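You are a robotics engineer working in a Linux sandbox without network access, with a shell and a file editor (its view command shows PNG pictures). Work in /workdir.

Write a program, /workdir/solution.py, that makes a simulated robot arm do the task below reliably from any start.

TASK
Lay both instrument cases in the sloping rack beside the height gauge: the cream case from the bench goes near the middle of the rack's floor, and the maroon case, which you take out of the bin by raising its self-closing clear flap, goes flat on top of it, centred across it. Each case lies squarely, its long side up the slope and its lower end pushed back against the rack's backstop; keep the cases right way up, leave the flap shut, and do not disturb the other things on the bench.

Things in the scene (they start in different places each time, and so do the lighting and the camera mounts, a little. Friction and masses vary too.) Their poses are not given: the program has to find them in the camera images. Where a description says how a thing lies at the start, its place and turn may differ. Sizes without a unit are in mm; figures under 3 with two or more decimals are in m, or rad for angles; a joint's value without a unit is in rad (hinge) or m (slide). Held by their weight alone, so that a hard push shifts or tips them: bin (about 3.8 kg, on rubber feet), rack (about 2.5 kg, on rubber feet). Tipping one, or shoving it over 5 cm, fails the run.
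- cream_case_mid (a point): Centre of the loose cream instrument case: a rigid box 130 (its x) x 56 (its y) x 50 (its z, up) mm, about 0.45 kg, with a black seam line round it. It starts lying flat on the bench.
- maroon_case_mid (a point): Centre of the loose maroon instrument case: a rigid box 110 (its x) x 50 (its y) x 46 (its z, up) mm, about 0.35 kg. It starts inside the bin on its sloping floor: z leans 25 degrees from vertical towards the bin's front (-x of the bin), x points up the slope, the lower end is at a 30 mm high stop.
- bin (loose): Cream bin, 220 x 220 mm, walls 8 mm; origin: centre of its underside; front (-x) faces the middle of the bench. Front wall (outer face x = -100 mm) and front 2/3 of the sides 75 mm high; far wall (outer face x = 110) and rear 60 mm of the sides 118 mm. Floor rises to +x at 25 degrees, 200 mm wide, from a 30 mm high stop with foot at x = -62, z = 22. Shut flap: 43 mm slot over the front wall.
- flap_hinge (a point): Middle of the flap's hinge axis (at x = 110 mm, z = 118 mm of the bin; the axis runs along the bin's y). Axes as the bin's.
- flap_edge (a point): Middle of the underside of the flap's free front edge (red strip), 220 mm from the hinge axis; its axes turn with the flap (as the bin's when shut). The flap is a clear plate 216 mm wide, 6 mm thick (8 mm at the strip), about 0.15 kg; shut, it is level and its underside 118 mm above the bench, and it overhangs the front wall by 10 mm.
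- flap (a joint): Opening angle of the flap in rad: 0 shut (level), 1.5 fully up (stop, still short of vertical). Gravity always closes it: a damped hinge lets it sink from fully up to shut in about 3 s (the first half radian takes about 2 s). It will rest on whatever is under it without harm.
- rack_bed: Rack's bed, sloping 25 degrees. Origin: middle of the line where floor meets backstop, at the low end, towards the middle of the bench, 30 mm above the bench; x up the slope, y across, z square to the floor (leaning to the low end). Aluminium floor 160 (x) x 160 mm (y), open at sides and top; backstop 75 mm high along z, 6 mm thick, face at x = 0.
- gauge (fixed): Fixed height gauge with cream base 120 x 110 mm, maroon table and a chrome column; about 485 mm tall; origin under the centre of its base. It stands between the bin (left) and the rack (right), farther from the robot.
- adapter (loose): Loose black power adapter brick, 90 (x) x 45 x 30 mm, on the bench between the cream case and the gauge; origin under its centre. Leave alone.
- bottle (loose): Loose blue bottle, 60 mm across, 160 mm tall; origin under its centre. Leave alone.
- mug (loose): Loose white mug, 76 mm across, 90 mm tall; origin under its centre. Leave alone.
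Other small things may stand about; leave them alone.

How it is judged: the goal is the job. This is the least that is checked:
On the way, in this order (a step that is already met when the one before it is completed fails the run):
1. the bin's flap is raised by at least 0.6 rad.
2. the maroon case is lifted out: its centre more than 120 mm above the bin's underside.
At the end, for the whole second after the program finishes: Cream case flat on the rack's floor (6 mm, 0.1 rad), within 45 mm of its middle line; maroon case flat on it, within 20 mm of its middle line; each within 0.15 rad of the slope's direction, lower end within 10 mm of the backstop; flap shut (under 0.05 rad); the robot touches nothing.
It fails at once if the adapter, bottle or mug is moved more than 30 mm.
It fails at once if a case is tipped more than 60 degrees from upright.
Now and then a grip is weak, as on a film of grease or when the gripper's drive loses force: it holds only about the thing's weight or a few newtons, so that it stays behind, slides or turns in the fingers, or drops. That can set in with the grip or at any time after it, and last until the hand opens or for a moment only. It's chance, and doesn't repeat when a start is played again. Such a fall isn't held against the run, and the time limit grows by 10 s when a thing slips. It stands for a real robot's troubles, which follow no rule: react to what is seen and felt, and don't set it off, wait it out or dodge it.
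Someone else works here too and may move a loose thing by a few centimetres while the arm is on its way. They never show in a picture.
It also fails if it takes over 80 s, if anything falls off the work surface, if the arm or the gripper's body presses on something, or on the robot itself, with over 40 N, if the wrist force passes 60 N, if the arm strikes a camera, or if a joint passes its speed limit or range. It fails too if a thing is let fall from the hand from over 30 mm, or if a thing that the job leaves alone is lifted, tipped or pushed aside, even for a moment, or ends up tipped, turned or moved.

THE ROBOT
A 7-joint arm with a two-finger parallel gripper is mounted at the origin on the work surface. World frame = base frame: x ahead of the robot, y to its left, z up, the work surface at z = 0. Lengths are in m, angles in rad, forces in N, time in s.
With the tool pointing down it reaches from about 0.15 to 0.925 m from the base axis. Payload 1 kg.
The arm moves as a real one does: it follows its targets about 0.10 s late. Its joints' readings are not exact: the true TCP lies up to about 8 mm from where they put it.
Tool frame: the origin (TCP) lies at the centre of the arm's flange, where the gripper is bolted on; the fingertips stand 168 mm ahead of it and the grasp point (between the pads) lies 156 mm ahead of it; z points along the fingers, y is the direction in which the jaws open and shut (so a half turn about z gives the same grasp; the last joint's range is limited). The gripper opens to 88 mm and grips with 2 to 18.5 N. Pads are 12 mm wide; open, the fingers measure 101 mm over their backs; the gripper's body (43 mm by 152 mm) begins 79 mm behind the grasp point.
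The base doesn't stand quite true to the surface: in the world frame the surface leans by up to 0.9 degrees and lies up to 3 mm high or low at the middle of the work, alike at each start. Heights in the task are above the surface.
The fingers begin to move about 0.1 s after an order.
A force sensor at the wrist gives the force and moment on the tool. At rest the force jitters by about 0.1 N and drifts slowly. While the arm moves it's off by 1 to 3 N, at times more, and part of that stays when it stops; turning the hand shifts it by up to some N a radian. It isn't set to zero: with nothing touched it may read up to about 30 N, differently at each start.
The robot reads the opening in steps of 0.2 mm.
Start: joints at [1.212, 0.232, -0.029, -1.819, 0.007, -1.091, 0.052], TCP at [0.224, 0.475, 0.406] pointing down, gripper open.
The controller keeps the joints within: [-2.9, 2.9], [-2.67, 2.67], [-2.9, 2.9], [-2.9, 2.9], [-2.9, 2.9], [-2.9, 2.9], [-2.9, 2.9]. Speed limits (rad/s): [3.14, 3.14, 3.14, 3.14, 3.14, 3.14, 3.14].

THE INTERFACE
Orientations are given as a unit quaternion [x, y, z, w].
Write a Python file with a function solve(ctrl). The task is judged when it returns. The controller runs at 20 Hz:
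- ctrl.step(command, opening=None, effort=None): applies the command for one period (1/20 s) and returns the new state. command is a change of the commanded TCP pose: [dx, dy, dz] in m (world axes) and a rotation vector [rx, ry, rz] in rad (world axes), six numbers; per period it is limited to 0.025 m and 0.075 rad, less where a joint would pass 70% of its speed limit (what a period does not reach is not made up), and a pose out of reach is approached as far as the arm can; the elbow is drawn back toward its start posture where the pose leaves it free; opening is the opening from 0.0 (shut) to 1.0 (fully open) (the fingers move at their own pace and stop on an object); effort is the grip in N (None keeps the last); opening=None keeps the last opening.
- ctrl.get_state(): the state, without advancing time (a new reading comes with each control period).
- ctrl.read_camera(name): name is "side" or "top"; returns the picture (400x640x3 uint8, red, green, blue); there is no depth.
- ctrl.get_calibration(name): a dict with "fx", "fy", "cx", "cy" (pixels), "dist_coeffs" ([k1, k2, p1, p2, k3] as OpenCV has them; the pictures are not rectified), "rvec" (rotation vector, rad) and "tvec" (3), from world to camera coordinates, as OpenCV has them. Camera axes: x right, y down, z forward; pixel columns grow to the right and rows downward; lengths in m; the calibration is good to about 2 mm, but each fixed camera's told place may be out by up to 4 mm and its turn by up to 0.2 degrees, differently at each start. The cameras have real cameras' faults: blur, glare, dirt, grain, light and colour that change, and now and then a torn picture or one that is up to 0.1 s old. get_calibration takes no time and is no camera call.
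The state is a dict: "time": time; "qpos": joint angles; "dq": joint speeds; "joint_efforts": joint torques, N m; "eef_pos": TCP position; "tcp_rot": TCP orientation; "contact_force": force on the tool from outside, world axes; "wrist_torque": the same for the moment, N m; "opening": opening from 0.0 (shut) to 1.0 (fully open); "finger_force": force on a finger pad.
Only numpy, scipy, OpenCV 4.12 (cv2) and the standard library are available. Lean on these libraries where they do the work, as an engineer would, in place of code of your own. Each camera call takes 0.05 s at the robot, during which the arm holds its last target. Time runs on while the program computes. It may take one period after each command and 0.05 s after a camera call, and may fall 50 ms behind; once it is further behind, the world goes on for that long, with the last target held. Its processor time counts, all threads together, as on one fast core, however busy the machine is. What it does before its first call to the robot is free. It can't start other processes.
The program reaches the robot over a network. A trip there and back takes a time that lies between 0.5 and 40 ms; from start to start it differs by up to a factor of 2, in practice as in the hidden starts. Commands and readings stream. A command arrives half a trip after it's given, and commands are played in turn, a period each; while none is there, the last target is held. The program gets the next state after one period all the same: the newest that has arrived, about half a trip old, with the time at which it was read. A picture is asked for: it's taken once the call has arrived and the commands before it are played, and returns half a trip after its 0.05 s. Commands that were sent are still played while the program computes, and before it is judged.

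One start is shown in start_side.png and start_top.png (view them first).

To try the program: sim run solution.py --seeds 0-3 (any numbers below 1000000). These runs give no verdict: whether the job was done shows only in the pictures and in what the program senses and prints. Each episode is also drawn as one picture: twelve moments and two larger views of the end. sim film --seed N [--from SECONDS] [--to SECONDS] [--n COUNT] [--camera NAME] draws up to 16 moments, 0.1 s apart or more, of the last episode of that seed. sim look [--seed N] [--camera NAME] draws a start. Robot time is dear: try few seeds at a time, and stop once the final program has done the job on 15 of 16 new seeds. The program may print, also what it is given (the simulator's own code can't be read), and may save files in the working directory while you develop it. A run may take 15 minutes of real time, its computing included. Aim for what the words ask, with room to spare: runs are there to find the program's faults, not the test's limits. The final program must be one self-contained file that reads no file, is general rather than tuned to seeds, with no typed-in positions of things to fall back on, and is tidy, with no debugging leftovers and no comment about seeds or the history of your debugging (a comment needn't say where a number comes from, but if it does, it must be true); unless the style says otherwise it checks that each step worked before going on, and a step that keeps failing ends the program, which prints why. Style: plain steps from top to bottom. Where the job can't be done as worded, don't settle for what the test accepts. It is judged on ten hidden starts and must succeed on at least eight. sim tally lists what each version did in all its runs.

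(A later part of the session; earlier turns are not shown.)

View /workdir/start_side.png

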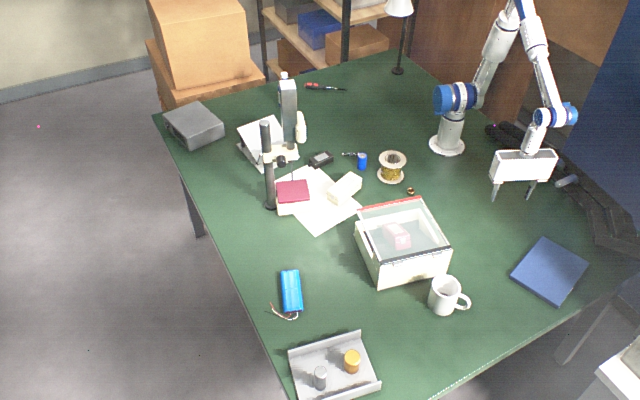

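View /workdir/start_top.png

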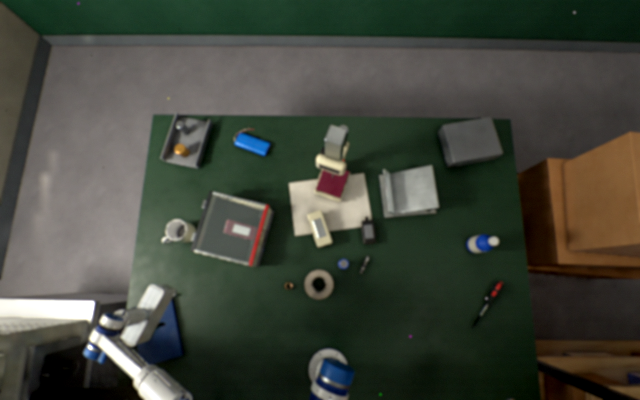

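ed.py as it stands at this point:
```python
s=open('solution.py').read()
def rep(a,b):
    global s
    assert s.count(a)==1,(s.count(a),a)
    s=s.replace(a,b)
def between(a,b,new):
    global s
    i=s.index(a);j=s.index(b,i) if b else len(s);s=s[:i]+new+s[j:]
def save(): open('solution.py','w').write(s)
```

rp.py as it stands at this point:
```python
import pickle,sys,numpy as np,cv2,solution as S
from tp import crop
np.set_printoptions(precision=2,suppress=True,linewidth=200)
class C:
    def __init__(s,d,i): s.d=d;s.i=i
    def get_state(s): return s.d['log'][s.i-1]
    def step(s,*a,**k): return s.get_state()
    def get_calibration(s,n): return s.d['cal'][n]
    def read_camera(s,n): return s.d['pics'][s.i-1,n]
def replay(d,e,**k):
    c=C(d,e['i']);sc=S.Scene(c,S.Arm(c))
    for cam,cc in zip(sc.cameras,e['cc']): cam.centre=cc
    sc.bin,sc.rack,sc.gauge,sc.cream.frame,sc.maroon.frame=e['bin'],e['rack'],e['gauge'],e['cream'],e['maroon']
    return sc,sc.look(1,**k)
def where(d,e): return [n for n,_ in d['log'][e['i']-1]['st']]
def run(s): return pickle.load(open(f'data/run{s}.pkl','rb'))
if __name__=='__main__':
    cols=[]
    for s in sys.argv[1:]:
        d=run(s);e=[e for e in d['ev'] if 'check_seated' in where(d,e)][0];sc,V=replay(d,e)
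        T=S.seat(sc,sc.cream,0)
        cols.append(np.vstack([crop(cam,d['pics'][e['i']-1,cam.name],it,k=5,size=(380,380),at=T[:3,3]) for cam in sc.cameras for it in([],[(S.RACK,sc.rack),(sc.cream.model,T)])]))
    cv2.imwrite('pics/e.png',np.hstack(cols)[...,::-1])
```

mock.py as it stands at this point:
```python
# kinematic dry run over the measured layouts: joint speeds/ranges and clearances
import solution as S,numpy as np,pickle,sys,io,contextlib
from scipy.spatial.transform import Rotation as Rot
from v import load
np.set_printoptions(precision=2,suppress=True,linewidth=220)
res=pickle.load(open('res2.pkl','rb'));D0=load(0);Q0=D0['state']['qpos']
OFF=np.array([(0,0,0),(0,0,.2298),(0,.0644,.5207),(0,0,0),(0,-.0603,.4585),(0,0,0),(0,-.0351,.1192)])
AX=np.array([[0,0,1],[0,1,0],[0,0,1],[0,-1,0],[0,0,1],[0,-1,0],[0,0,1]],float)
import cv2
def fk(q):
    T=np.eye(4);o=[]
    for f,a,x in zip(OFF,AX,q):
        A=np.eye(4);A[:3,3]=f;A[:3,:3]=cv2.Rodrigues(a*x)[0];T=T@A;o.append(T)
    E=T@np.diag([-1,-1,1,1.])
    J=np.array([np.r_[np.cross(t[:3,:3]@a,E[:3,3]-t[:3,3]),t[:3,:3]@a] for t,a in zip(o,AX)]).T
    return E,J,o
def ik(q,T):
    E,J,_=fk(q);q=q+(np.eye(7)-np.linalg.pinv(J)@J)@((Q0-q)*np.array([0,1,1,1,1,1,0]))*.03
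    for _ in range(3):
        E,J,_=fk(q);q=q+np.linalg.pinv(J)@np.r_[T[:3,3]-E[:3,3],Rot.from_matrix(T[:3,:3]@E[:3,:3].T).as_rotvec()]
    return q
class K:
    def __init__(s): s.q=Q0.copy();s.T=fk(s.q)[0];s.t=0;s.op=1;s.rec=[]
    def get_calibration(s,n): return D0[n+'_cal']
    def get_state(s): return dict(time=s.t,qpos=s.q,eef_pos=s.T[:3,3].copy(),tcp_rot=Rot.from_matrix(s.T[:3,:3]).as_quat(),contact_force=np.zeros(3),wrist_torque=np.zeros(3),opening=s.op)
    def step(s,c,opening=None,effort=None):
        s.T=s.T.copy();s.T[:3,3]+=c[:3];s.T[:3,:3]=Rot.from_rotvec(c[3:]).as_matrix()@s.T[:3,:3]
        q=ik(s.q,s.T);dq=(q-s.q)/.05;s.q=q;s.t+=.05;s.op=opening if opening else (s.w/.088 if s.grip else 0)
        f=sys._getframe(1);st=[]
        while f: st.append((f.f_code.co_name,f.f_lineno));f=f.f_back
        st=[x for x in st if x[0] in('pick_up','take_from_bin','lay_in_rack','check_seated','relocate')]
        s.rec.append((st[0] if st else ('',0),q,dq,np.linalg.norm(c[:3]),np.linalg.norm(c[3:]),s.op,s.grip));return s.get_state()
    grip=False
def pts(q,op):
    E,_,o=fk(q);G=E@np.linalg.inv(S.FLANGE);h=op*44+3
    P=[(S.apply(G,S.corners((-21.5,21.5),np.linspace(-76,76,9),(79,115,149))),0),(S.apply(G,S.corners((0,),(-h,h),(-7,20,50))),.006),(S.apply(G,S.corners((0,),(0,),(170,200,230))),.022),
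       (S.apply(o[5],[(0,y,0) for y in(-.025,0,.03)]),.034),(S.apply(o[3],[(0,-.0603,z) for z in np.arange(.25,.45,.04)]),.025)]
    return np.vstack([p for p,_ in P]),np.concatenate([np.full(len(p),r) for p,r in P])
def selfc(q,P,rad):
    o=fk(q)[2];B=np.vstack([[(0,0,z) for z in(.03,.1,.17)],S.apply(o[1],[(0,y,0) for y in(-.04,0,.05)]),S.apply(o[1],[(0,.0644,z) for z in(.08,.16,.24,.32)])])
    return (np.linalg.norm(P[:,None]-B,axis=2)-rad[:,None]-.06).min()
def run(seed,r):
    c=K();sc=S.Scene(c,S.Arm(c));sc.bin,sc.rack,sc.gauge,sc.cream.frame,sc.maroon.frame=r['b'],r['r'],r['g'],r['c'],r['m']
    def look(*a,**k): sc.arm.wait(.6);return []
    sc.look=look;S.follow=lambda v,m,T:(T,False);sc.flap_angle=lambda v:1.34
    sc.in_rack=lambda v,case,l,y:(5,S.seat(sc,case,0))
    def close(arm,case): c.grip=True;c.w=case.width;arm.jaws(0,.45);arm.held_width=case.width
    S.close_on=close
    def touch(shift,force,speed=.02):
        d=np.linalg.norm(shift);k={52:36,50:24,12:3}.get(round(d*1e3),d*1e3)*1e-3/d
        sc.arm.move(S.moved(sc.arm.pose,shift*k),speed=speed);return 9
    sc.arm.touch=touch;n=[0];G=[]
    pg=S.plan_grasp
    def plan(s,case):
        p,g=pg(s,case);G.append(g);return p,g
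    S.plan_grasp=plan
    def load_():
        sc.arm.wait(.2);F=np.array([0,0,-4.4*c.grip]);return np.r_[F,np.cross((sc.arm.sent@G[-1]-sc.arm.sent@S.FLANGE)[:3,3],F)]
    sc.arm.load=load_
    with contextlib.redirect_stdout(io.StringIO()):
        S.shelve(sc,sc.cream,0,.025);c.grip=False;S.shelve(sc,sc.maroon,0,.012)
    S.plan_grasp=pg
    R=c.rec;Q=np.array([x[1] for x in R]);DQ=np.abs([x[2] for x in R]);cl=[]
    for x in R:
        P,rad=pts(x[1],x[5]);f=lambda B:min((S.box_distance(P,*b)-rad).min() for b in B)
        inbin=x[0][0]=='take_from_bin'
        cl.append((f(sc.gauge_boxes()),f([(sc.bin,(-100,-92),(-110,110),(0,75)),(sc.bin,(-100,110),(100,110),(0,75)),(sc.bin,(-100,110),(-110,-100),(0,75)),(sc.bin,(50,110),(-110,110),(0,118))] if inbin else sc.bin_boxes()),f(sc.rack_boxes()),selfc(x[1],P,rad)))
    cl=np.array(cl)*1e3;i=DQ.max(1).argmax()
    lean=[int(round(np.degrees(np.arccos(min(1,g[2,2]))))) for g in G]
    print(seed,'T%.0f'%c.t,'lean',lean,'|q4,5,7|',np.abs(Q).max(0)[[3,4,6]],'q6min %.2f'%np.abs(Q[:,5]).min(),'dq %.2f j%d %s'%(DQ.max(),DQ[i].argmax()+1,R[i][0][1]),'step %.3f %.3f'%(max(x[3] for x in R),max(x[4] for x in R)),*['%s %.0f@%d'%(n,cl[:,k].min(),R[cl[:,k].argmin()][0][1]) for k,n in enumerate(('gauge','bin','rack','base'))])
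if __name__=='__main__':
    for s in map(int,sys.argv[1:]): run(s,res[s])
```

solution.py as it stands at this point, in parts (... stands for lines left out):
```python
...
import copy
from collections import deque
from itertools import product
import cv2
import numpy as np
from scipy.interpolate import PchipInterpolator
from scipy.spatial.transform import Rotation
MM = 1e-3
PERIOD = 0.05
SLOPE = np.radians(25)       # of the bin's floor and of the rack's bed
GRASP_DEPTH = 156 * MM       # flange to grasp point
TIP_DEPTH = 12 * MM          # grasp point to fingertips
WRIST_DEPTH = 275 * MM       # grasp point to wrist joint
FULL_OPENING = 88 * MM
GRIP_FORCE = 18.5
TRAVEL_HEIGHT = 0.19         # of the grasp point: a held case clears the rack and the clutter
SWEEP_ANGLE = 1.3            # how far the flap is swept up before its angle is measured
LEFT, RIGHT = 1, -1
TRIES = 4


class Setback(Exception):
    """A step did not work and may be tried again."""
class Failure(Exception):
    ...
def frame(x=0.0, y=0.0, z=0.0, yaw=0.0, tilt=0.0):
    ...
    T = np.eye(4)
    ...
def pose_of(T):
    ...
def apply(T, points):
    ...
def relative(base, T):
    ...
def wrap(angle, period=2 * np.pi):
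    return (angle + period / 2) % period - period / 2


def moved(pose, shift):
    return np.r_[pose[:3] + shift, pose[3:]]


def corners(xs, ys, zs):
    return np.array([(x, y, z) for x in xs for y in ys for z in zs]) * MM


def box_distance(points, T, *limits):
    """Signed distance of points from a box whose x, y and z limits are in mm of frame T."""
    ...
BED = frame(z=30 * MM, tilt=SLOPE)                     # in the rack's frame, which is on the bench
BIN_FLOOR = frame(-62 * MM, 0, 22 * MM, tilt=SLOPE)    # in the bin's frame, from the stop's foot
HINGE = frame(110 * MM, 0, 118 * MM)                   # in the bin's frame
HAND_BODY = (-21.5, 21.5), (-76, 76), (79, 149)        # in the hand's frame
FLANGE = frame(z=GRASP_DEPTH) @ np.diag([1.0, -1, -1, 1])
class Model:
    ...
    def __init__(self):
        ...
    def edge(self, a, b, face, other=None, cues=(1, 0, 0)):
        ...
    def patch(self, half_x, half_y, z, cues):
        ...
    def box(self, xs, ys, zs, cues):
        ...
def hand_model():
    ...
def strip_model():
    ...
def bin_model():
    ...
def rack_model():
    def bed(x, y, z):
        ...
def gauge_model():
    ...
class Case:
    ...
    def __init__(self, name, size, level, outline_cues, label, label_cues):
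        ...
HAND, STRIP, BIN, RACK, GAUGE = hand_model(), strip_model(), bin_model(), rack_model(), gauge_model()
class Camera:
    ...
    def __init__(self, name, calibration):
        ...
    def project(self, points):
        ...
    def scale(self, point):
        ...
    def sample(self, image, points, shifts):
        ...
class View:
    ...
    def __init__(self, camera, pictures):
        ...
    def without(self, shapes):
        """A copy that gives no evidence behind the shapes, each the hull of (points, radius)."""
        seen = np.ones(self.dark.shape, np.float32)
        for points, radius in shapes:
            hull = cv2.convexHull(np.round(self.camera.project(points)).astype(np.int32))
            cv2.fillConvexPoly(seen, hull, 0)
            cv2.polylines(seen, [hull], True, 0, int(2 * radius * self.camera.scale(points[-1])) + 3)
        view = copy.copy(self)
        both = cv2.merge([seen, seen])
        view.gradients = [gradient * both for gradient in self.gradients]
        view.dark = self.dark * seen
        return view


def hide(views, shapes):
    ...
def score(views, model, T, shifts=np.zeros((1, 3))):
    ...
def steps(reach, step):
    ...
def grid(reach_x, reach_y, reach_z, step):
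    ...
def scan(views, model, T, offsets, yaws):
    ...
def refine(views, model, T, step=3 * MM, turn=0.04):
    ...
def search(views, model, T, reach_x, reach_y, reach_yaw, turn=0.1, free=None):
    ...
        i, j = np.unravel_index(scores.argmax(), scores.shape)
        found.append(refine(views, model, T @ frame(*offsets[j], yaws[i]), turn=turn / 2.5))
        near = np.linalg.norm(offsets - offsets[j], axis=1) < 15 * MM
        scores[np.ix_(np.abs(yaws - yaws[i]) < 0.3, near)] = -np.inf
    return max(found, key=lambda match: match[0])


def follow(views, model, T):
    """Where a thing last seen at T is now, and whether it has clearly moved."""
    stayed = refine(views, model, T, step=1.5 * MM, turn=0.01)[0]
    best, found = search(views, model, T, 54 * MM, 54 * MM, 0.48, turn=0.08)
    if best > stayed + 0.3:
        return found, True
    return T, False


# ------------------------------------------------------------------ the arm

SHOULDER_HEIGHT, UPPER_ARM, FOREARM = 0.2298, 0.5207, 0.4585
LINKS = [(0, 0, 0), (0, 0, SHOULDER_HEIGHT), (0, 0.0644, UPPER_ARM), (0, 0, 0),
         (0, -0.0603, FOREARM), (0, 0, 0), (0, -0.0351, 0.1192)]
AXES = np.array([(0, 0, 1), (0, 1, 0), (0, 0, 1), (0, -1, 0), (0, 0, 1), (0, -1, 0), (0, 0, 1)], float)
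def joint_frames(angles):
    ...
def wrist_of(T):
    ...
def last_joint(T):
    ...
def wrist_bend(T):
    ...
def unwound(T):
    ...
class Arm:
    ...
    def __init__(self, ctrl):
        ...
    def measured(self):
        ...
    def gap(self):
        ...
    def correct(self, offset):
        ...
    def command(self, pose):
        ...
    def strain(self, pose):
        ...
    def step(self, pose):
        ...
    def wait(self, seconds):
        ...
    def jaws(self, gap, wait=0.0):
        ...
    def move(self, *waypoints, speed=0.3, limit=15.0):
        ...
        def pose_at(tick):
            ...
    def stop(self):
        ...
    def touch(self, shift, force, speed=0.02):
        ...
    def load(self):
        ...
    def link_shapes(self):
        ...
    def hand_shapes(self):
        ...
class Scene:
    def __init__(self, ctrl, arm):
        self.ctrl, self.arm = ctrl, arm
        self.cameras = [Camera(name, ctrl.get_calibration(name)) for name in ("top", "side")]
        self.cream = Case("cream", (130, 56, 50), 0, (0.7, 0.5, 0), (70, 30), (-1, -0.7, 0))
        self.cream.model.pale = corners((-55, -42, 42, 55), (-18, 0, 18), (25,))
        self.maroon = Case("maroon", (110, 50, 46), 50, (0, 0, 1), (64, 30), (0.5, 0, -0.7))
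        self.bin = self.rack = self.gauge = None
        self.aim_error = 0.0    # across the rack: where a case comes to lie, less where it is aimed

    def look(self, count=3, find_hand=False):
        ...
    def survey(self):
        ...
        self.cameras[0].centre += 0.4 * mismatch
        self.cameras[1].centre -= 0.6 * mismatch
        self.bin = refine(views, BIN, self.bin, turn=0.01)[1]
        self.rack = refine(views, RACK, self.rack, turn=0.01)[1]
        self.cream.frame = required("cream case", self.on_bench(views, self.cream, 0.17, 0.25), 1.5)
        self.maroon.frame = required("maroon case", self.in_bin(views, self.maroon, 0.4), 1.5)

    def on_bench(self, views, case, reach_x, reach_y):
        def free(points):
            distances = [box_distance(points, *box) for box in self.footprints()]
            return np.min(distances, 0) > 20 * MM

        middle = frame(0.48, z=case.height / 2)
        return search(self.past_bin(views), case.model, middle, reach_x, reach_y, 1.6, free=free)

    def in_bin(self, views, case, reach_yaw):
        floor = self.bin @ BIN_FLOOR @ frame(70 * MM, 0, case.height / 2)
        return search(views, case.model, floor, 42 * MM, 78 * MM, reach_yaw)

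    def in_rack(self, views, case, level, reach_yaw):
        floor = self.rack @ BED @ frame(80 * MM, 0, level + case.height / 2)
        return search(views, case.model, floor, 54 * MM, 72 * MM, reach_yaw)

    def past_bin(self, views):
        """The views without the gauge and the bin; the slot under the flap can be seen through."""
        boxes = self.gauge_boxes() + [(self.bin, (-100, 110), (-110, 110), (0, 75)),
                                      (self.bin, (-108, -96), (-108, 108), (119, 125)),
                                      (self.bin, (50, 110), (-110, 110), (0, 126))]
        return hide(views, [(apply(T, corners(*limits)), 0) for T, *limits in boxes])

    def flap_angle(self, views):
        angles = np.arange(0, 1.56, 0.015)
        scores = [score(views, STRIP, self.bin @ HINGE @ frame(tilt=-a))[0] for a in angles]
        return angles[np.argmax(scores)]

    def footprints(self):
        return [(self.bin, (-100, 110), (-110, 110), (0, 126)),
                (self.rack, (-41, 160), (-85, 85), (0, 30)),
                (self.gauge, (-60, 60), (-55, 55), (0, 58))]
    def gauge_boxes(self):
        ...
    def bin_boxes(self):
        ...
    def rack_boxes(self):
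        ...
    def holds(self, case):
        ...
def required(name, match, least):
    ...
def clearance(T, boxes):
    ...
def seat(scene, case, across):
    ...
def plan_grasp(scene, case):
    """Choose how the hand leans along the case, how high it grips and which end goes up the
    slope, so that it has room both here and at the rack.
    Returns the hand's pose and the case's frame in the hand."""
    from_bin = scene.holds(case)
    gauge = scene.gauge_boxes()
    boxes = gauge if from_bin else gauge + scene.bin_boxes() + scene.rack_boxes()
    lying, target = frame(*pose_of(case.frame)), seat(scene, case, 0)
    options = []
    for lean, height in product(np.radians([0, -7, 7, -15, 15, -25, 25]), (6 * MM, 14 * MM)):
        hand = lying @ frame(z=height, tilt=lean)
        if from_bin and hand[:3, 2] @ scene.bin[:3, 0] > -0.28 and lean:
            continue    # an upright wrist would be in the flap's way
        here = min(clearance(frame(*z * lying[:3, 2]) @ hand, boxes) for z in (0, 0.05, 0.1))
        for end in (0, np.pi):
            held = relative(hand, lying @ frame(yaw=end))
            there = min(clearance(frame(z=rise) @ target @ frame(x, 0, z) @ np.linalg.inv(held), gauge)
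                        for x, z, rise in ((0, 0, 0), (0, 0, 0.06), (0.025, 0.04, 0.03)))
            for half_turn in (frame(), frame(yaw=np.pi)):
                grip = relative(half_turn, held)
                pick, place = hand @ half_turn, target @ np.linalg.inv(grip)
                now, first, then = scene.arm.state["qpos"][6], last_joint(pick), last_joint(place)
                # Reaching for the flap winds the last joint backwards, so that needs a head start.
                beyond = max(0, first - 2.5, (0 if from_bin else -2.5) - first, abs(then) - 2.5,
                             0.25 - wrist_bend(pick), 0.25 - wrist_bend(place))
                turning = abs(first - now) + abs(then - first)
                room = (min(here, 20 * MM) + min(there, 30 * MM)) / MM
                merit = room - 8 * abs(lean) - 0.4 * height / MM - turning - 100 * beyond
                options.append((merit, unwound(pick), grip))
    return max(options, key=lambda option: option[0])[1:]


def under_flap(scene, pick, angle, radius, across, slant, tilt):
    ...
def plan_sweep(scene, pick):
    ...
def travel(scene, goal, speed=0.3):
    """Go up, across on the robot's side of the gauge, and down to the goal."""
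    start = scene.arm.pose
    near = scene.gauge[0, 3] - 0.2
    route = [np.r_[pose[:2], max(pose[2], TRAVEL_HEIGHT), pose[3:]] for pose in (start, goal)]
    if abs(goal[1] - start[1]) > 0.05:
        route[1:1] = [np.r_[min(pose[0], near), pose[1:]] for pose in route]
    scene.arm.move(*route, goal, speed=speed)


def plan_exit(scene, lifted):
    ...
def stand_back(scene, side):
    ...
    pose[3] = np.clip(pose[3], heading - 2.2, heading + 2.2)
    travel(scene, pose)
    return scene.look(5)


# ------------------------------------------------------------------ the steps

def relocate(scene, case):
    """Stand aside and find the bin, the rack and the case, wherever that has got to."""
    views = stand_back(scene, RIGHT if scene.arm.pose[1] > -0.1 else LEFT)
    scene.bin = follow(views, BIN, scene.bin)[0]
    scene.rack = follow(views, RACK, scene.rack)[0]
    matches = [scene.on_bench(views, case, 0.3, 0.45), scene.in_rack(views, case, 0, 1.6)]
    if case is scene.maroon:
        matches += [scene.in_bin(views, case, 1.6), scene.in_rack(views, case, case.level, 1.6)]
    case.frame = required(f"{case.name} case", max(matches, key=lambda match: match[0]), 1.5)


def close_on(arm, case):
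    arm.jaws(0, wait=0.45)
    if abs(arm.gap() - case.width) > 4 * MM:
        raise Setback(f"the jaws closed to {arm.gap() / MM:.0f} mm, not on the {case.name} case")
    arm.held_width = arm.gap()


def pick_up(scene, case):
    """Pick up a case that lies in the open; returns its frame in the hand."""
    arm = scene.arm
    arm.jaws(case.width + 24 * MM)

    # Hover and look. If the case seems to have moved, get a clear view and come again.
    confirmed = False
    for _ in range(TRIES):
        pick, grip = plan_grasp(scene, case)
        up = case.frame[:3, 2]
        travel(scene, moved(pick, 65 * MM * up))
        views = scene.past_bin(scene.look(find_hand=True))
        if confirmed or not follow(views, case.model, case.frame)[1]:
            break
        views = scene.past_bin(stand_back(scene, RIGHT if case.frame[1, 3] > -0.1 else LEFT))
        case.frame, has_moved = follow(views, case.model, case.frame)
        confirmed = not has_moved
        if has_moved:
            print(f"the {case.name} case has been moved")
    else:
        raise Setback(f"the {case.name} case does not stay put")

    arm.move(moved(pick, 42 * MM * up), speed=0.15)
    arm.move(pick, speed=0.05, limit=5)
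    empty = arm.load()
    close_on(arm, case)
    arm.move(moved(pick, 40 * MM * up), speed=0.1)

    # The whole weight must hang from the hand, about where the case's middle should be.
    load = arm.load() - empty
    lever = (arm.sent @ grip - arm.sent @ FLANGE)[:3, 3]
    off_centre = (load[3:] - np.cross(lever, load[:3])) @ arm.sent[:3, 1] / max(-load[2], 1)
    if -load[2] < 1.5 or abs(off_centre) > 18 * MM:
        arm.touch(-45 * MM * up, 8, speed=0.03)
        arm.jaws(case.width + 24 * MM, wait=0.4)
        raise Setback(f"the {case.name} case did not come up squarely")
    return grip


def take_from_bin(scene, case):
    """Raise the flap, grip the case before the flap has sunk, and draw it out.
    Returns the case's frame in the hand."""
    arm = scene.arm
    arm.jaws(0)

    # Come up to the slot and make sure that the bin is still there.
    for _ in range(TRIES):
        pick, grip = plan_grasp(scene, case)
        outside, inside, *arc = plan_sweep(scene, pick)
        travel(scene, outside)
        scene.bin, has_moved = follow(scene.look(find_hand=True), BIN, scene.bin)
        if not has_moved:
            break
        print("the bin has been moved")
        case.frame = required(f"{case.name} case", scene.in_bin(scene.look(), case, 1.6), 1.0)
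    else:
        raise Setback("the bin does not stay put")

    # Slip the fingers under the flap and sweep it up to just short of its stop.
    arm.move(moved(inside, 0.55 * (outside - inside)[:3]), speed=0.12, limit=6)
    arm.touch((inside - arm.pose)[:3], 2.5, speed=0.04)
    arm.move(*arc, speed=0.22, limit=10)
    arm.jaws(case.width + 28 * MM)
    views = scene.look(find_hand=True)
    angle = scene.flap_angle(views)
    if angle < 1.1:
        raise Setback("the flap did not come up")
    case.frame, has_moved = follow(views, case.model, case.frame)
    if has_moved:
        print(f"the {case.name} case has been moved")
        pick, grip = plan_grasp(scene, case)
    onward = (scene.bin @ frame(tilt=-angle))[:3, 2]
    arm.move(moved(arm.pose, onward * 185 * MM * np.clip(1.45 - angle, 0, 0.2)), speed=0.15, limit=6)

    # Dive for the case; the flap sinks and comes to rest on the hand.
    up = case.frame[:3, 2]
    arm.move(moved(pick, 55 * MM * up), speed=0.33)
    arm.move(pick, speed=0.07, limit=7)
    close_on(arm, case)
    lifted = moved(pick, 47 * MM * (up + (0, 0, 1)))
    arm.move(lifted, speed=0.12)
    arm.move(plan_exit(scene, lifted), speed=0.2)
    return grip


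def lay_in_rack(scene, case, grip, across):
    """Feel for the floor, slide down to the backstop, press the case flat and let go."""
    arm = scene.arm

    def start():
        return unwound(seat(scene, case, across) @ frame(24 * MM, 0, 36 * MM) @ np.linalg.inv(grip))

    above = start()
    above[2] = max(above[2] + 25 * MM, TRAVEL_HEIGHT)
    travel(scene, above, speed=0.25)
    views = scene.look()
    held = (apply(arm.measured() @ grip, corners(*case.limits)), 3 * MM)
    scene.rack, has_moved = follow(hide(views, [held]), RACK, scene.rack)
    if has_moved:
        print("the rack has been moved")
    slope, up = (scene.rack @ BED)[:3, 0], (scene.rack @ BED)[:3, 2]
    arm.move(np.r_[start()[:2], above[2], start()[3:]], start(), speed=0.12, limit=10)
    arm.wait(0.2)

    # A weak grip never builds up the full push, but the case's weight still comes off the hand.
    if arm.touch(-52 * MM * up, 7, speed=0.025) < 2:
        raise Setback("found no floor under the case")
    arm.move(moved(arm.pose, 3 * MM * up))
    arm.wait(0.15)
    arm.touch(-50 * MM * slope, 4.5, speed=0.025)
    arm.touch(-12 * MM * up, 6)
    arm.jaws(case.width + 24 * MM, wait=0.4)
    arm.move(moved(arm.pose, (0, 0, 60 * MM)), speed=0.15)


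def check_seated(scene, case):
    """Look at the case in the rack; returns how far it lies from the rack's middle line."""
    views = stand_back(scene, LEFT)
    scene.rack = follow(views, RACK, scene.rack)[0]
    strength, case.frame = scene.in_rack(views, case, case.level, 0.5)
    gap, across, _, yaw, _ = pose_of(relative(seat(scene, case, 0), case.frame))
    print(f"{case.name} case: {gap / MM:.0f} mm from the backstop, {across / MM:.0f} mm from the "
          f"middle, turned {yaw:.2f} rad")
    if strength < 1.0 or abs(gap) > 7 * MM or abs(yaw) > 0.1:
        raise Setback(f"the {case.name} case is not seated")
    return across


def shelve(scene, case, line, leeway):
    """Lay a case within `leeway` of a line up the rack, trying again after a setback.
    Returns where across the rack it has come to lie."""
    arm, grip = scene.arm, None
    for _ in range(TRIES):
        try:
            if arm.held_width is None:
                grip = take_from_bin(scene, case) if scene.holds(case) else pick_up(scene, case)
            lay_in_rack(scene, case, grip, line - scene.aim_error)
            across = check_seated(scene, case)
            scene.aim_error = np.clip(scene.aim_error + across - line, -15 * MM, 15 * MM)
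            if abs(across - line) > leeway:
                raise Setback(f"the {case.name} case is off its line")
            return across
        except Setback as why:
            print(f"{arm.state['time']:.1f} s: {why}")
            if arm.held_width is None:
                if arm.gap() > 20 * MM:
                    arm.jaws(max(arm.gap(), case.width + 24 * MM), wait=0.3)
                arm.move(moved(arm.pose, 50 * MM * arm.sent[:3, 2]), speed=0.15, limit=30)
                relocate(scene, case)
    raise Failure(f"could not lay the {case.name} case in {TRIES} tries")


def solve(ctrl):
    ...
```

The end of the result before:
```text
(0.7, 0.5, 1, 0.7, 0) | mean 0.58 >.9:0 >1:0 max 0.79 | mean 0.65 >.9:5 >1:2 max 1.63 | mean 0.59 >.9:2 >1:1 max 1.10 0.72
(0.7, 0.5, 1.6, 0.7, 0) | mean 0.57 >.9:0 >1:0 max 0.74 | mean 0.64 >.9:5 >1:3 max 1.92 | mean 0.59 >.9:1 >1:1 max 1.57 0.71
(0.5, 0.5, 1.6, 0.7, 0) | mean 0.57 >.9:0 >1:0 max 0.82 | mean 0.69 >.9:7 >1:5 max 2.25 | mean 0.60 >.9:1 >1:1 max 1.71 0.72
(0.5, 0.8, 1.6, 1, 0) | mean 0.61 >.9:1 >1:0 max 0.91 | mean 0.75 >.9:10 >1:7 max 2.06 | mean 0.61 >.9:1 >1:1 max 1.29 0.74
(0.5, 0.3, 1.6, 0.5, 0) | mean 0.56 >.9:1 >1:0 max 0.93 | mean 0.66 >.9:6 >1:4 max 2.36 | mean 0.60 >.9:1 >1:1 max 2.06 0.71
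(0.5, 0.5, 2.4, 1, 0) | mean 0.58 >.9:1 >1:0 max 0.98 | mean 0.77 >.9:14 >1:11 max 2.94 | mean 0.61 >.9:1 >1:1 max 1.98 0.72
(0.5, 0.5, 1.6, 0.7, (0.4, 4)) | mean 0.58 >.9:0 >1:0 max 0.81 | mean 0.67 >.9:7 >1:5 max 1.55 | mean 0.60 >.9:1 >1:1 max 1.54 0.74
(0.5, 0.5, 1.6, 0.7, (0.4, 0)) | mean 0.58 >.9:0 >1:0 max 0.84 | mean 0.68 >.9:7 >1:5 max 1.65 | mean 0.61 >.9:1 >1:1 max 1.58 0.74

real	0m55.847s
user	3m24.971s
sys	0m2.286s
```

```bash
cd /workdir; python3 - <<'E'
from ed import *
between("    def on_bench","    def flap_angle",'''    def on_bench(self, views, case, reach_x, reach_y):
        def free(points):
            return np.min([box_distance(points, *box) for box in self.footprints()], 0) > 20 * MM

        middle = frame(0.48, z=case.height / 2)
        return search(self.uncluttered(views), case.model, middle, reach_x, reach_y, 1.6, free=free)

    def in_bin(self, views, case, reach_yaw):
        floor = self.bin @ BIN_FLOOR @ frame(70 * MM, 0, case.height / 2)
        return search(views, case.model, floor, 42 * MM, 78 * MM, reach_yaw)

    def in_rack(self, views, case, level):
        floor = self.rack @ BED @ frame(80 * MM, 0, level + case.height / 2)
        return search(self.uncluttered(views), case.model, floor, 48 * MM, 72 * MM, 1.6)

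    def uncluttered(self, views):
        """The views without the gauge, the bin and the rack's outline, whose pale edges could pass
        for a case's. The slot under the flap can be seen through."""
        boxes = self.gauge_boxes() + [(self.bin, (-100, 110), (-110, 110), (0, 75)),
                                      (self.bin, (-108, -96), (-108, 108), (119, 125)),
                                      (self.bin, (50, 110), (-110, 110), (0, 126)),
                                      (self.rack @ BED, (-6, -3), (-80, 80), (0, 75))]
        shapes = [(apply(T, corners(*limits)), 0) for T, *limits in boxes]
        outline = apply(self.rack, RACK.rows[:, :3])
        return hide(views, shapes + [(point[None], 6 * MM) for point in outline])

''')
rep("            cv2.fillConvexPoly(seen, hull, 0)\n            cv2.polylines(seen, [hull], True, 0,","            cv2.fillConvexPoly(seen, hull, 0)\n            cv2.polylines(seen, [hull], True, 0,")
rep("(70, 30), (-1, -0.7, 0))","(70, 30), (-1.2, -0.7, 0))")
rep('''def follow(views, model, T):
    """Where a thing last seen at T is now, and whether it has clearly moved."""
    stayed = refine(views, model, T, step=1.5 * MM, turn=0.01)[0]
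    best, found = search(views, model, T, 54 * MM, 54 * MM, 0.48, turn=0.08)
    if best > stayed + 0.3:
        return found, True
    return T, False''','''def follow(views, model, T, margin=0.3):
    """Where a thing last known at T is now, and whether the evidence says that it has moved."""
    stayed = refine(views, model, T, step=1.5 * MM, turn=0.01)[0]
    best, found = search(views, model, T, 54 * MM, 54 * MM, 0.48, turn=0.08)
    return (found, True) if best > stayed + margin else (T, False)''')
s_=None
import ed
ed.s=ed.s.replace("scene.past_bin(","scene.uncluttered(").replace("scene.in_rack(views, case, 0, 1.6)","scene.in_rack(views, case, 0)").replace("scene.in_rack(views, case, case.level, 1.6)","scene.in_rack(views, case, case.level)")
save()
E
cat > t12.py <<'E'
from rp import *
for s in sys.argv[1:]:
    d=run(s);n=0
    for e in d['ev']:
        if 'check_seated' not in where(d,e): continue
        sc,V=replay(d,e);case=sc.cream if n==0 or s in('11','18','22') else sc.maroon;n+=1
        U=sc.uncluttered(V);T=S.seat(sc,case,0)
        a=S.search(U,case.model,T,.006,.012,.05,turn=.05);b=S.search(U,case.model,T,.054,.054,.48,turn=.08)
        f=lambda m:(round(m[0],2),S.pose_of(S.relative(T,m[1]))[[0,1,3]]*[1e3,1e3,1])
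        print(s,case.name,*f(a),*f(b),'bench %.2f'%sc.on_bench(V,case,.3,.45)[0],'rack0 %.2f'%sc.in_rack(V,case,0)[0])
d=run(18);sc,V=replay(d,d['ev'][2]);print(S.pose_of(S.follow(sc.uncluttered(V),sc.cream.model,sc.cream.frame)[0])*[1e3,1e3,1e3,1,1],S.pose_of(d['ev'][3]['cream'])*[1e3,1e3,1e3,1,1],S.pose_of(d['ev'][5]['cream'])*[1e3,1e3,1e3,1,1])
E
export OMP_NUM_THREADS=1 OPENBLAS_NUM_THREADS=1; python3 t12.py 11 18 22 42 13; python3 -c "
import cv2,numpy as np
a=np.ones((20,20),np.float32);cv2.polylines(a,[np.array([[[10,10]]],np.int32)],True,0,7);print((a==0).sum())"
```

```text
11 cream 0.62 [-5.09 10.22  0.02] 0.72 [19.2  12.06  0.05] bench 0.97 rack0 0.84
18 cream 0.92 [-6.    3.    0.03] 0.92 [-5.52  3.02  0.02] bench 1.15 rack0 0.92
22 cream 1.81 [-8.42 -2.4  -0.02] 1.81 [-8.51 -2.76 -0.02] bench 1.68 rack0 1.81
42 cream 2.67 [-7.2   6.48  0.01] 2.67 [-7.2   6.48 -0.  ] bench 1.00 rack0 2.67
42 maroon 2.51 [-7.67  6.75 -0.02] 2.51 [-7.69  6.73 -0.03] bench 1.51 rack0 2.31
13 cream 2.4 [-7.68  6.   -0.  ] 2.4 [-7.68  6.   -0.  ] bench 1.72 rack0 2.40
13 maroon 3.5 [-1.2   3.02 -0.01] 3.5 [-1.2   3.04 -0.01] bench 1.52 rack0 1.99
[565.32  21.04  25.     1.52   0.  ] [562.15 -42.94  25.     1.71   0.  ] [556.14  19.99  25.     1.59   0.  ]
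49
```

```bash
cd /workdir; python3 - <<'E'
from ed import *
rep('''    def in_rack(self, views, case, level):
        floor = self.rack @ BED @ frame(80 * MM, 0, level + case.height / 2)
        return search(self.uncluttered(views), case.model, floor, 48 * MM, 72 * MM, 1.6)
''','''    def in_rack(self, views, case, level):
        def free(points):
            if case is self.cream:
                return np.full(len(points), True)
            from_cream = box_distance(points, self.cream.frame, *self.cream.limits[:2], (-99, 99))
            return from_cream < 0 if level else from_cream > 20 * MM

        floor = self.rack @ BED @ frame(80 * MM, 0, level + case.height / 2)
        return search(self.uncluttered(views), case.model, floor, 48 * MM, 78 * MM, 1.6, free=free)
''')
rep("        self.aim_error = 0.0    # across the rack: where a case comes to lie, less where it is aimed\n","")
between("    arm.move(moved(pick, 42 * MM * up), speed=0.15)","def take_from_bin",'''    # Grip, lift and weigh. If the case hangs from one end, set it down and grip its middle.
    arm.move(moved(pick, 42 * MM * up), speed=0.15)
    for _ in range(TRIES):
        arm.move(pick, speed=0.05, limit=5)
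        empty = arm.load()
        close_on(arm, case)
        arm.move(moved(pick, 40 * MM * up), speed=0.1)
        force, moment = np.split(arm.load() - empty, 2)
        lever = (arm.sent @ grip - arm.sent @ FLANGE)[:3, 3]
        along, jaw_axis = (arm.sent @ grip)[:3, 0], arm.sent[:3, 1]
        if -force[2] < 1.5:
            off_centre = np.inf
        else:
            off_centre = (moment - np.cross(lever, force)) @ jaw_axis / (np.cross(along, force) @ jaw_axis)
        if abs(off_centre) < 16 * MM:
            return grip @ frame(x=off_centre)
        arm.touch(-45 * MM * up, 8, speed=0.03)
        arm.jaws(case.width + 24 * MM, wait=0.4)
        if off_centre == np.inf:
            break
        pick = moved(pick, np.clip(off_centre, -35 * MM, 35 * MM) * along)
    raise Setback(f"the {case.name} case did not come up squarely")


''')
between("def lay_in_rack",None,'''def lay_in_rack(scene, case, grip, aim):
    """Feel for the floor, slide down to the backstop, press the case flat and let go."""
    arm = scene.arm

    def hand_at(x, z):
        return unwound(seat(scene, case, aim) @ frame(x, 0, z) @ np.linalg.inv(grip))

    # Hover and make sure that the rack is still there.
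    height = max(hand_at(*LANDING)[2] + 25 * MM, TRAVEL_HEIGHT)
    travel(scene, at_height(hand_at(*LANDING), height), speed=0.25)
    views = scene.look()
    held = (apply(arm.measured() @ grip, corners(*case.limits)), 3 * MM)
    scene.follow_rack(hide(views, [held]))
    slope, up = (scene.rack @ BED)[:3, 0], (scene.rack @ BED)[:3, 2]
    arm.move(at_height(hand_at(*LANDING), height), hand_at(*LANDING), speed=0.12, limit=10)

    # If a push does not build up, the case is sliding in the fingers: grip it afresh.
    for _ in range(TRIES):
        arm.wait(0.2)
        landing = arm.touch(-52 * MM * up, 8, speed=0.025)
        if landing < 2:
            raise Setback("found no floor under the case")
        firm = landing > 8
        if firm:
            arm.move(moved(arm.pose, 3 * MM * up))
            arm.wait(0.15)
            firm = arm.touch(-46 * MM * slope, 4.5, speed=0.025) > 4.5
            firm &= arm.touch(-12 * MM * up, 6) > 6
        arm.jaws(case.width + 24 * MM, wait=0.4)
        if firm:
            arm.move(moved(arm.pose, (0, 0, 60 * MM)), speed=0.15)
            return
        print(f"the {case.name} case slid in the fingers")
        arm.move(hand_at(LANDING[0] / 2, 0), speed=0.1, limit=8)
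        close_on(arm, case)
    raise Setback(f"could not push the {case.name} case home")


def inspect(scene, case):
    """Stand back and look at a case that was felt home. Returns its gap to the backstop, its
    distance from the middle line and its turn, or None if glare hides it against the rack."""
    views = stand_back(scene, LEFT)
    scene.follow_rack(views)
    if case is scene.cream:
        views = scene.uncluttered(views)
    case.frame = seat(scene, case, 0)
    strength, seen = refine(views, case.model, follow(views, case.model, case.frame, margin=0.4)[0])
    if strength < 1.4:
        print(f"{case.name} case: felt home, but too pale to see")
        return None
    gap, across, _, yaw, _ = pose_of(relative(case.frame, seen))
    case.frame = seen
    print(f"{case.name} case: {max(gap, 0) / MM:.0f} mm from the backstop, "
          f"{across / MM:.0f} mm from the middle line, turned {yaw:.2f} rad")
    return gap, across, yaw


def recover(scene, case):
    """After a setback with an empty hand: let go, back off and find the case again."""
    arm = scene.arm
    if arm.gap() > 20 * MM:
        arm.jaws(max(arm.gap(), case.width + 24 * MM), wait=0.3)
    arm.move(moved(arm.pose, 50 * MM * arm.sent[:3, 2]), speed=0.15, limit=30)
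    views = stand_back(scene, RIGHT if arm.pose[1] > -0.1 else LEFT)
    scene.bin = follow(views, BIN, scene.bin)[0]
    scene.follow_rack(views)
    matches = [scene.on_bench(views, case, 0.3, 0.45), scene.in_rack(views, case, 0)]
    if case is scene.maroon:
        matches += [scene.in_bin(views, case, 1.6), scene.in_rack(views, case, case.level)]
    case.frame = required(f"{case.name} case", max(matches, key=lambda match: match[0]), 1.2)


def shelve(scene, case, line, leeway):
    """Lay a case in the rack within `leeway` of a line up the slope, trying again after a
    setback. Returns how far from the middle line it was seen to lie, or None."""
    arm, grip, aim = scene.arm, None, 0.0    # both cases are aimed alike, so their errors cancel
    for _ in range(TRIES):
        try:
            if arm.held_width is None:
                grip = take_from_bin(scene, case) if scene.holds(case) else pick_up(scene, case)
            lay_in_rack(scene, case, grip, aim)
        except Setback as why:
            print(f"at {arm.state['time']:.0f} s {why}")
            if arm.held_width is None:
                recover(scene, case)
            continue
        seen = inspect(scene, case)
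        if seen is None:
            return None
        gap, across, yaw = seen
        if gap < 7 * MM and abs(across - line) < leeway and abs(yaw) < 0.11:
            return across
        aim += np.clip(line - across, -15 * MM, 15 * MM)
    raise Failure(f"could not lay the {case.name} case in {TRIES} tries")


def solve(ctrl):
    cv2.setNumThreads(1)
    scene = Scene(ctrl, Arm(ctrl))
    try:
        scene.survey()
        line = shelve(scene, scene.cream, 0.0, 25 * MM)
        if line is None:
            shelve(scene, scene.maroon, 0.0, 25 * MM)
        else:
            shelve(scene, scene.maroon, line, 13 * MM)
        if scene.flap_angle(scene.look()) > 0.05:
            raise Failure("the flap has not shut")
        print("done")
    except (Failure, Setback) as why:
        print(f"stopped: {why}")
''')
between("def relocate","def close_on","")
rep("    def flap_angle",'''    def follow_rack(self, views):
        rack, has_moved = follow(views, RACK, self.rack)
        if has_moved:
            print("the rack has been moved")
            if box_distance(self.cream.frame[None, :3, 3], self.rack, (0, 160), (-80, 80), (0, 200))[0] < 0:
                self.cream.frame = rack @ relative(self.rack, self.cream.frame)
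            self.rack = rack

    def flap_angle''')
rep("def corners(xs",'''def at_height(pose, z):
    return np.r_[pose[:2], z, pose[3:]]


def corners(xs''')
rep("np.r_[pose[:2], max(pose[2], TRAVEL_HEIGHT), pose[3:]]","at_height(pose, max(pose[2], TRAVEL_HEIGHT))")
rep("SWEEP_ANGLE = 1.3 ","LANDING = 24 * MM, 36 * MM   # up the slope and above its place: where a case starts to feel its way\nSWEEP_ANGLE = 1.3 ")
rep("((0, 0, 0), (0, 0, 0.06), (0.025, 0.04, 0.03))","((0, 0, 0), (0, 0, 0.06), (*LANDING, 0.03))")
save()
s=open('mock.py').read()
s=s.replace("sc.in_rack=lambda v,case,l,y:(5,S.seat(sc,case,0))","S.refine=lambda v,m,T:(5,T);S.follow=lambda v,m,T,margin=0:(T,False)").replace("{52:36,50:24,12:3}","{52:36,46:24,12:3}").replace("'check_seated','relocate'","'inspect','recover'")
open('mock.py','w').write(s)
s=open('rp.py').read().replace("'check_seated'","'inspect'");open('rp.py','w').write(s)
E
cat > t13.py <<'E'
from mock import *
r=res[11];c=K();sc=S.Scene(c,S.Arm(c));sc.bin,sc.rack,sc.gauge,sc.cream.frame,sc.maroon.frame=r['b'],r['r'],r['g'],r['c'],r['m']
for lean in np.radians([0,7,15,25]):
    lying=S.frame(*S.pose_of(sc.maroon.frame));hand=lying@S.frame(z=.006,tilt=lean)
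    for end in(0,np.pi):
        held=S.relative(hand,lying@S.frame(yaw=end));t=S.seat(sc,sc.maroon,0)
        print(np.degrees(lean),end,[round(1e3*S.clearance(S.frame(z=rise)@t@S.frame(x,0,z)@np.linalg.inv(held),sc.gauge_boxes())) for x,z,rise in((0,0,0),(0,0,.06),(.024,.036,.03))],S.wrist_bend(hand),S.wrist_bend(t@np.linalg.inv(held)))
E
export OMP_NUM_THREADS=1 OPENBLAS_NUM_THREADS=1; python3 t13.py; echo 11 22 42 38| xargs -P4 -n1 python3 mock.py
```

```text
0.0 0 [-36, -11, -7] 0.45845536033930323 0.7675971478292967
0.0 3.141592653589793 [-36, -11, -7] 0.45845536033930323 0.7675971478292967
7.0 0 [-30, -12, -13] 0.5095479417581434 0.7850252349642615
7.0 3.141592653589793 [-40, -18, -17] 0.5095479417581434 0.7638580670053089
14.999999999999998 0 [-28, -28, -28] 0.6036749070732996 0.8181915227109274
14.999999999999998 3.141592653589793 [-19, 2, 8] 0.6036749070732996 0.7768582001542784
25.0 0 [-8, -29, -25] -0.7361151416309676 0.8705216819654333
25.0 3.141592653589793 [31, 42, 48] -0.7361151416309676 0.8141950496331694
22 T44 lean [7, 0] |q4,5,7| [2.21 0.99 2.15] q6min 0.41 dq 1.45 j7 878 step 0.022 0.068 gauge 41@833 bin 2@802 rack 18@897 base 131@910
11 T45 lean [25, 15] |q4,5,7| [2.36 1.34 2.29] q6min 0.17 dq 1.66 j7 833 step 0.022 0.068 gauge -21@896 bin 9@803 rack 27@897 base 103@787
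38 T45 lean [0, 0] |q4,5,7| [2.28 1.23 2.16] q6min 0.56 dq 1.47 j7 833 step 0.022 0.068 gauge 31@899 bin 14@844 rack 18@897 base 117@910
42 T48 lean [0, 7] |q4,5,7| [2.5  2.19 2.02] q6min 0.44 dq 1.63 j5 845 step 0.022 0.068 gauge 19@845 bin 14@844 rack 18@888 base 77@833
```

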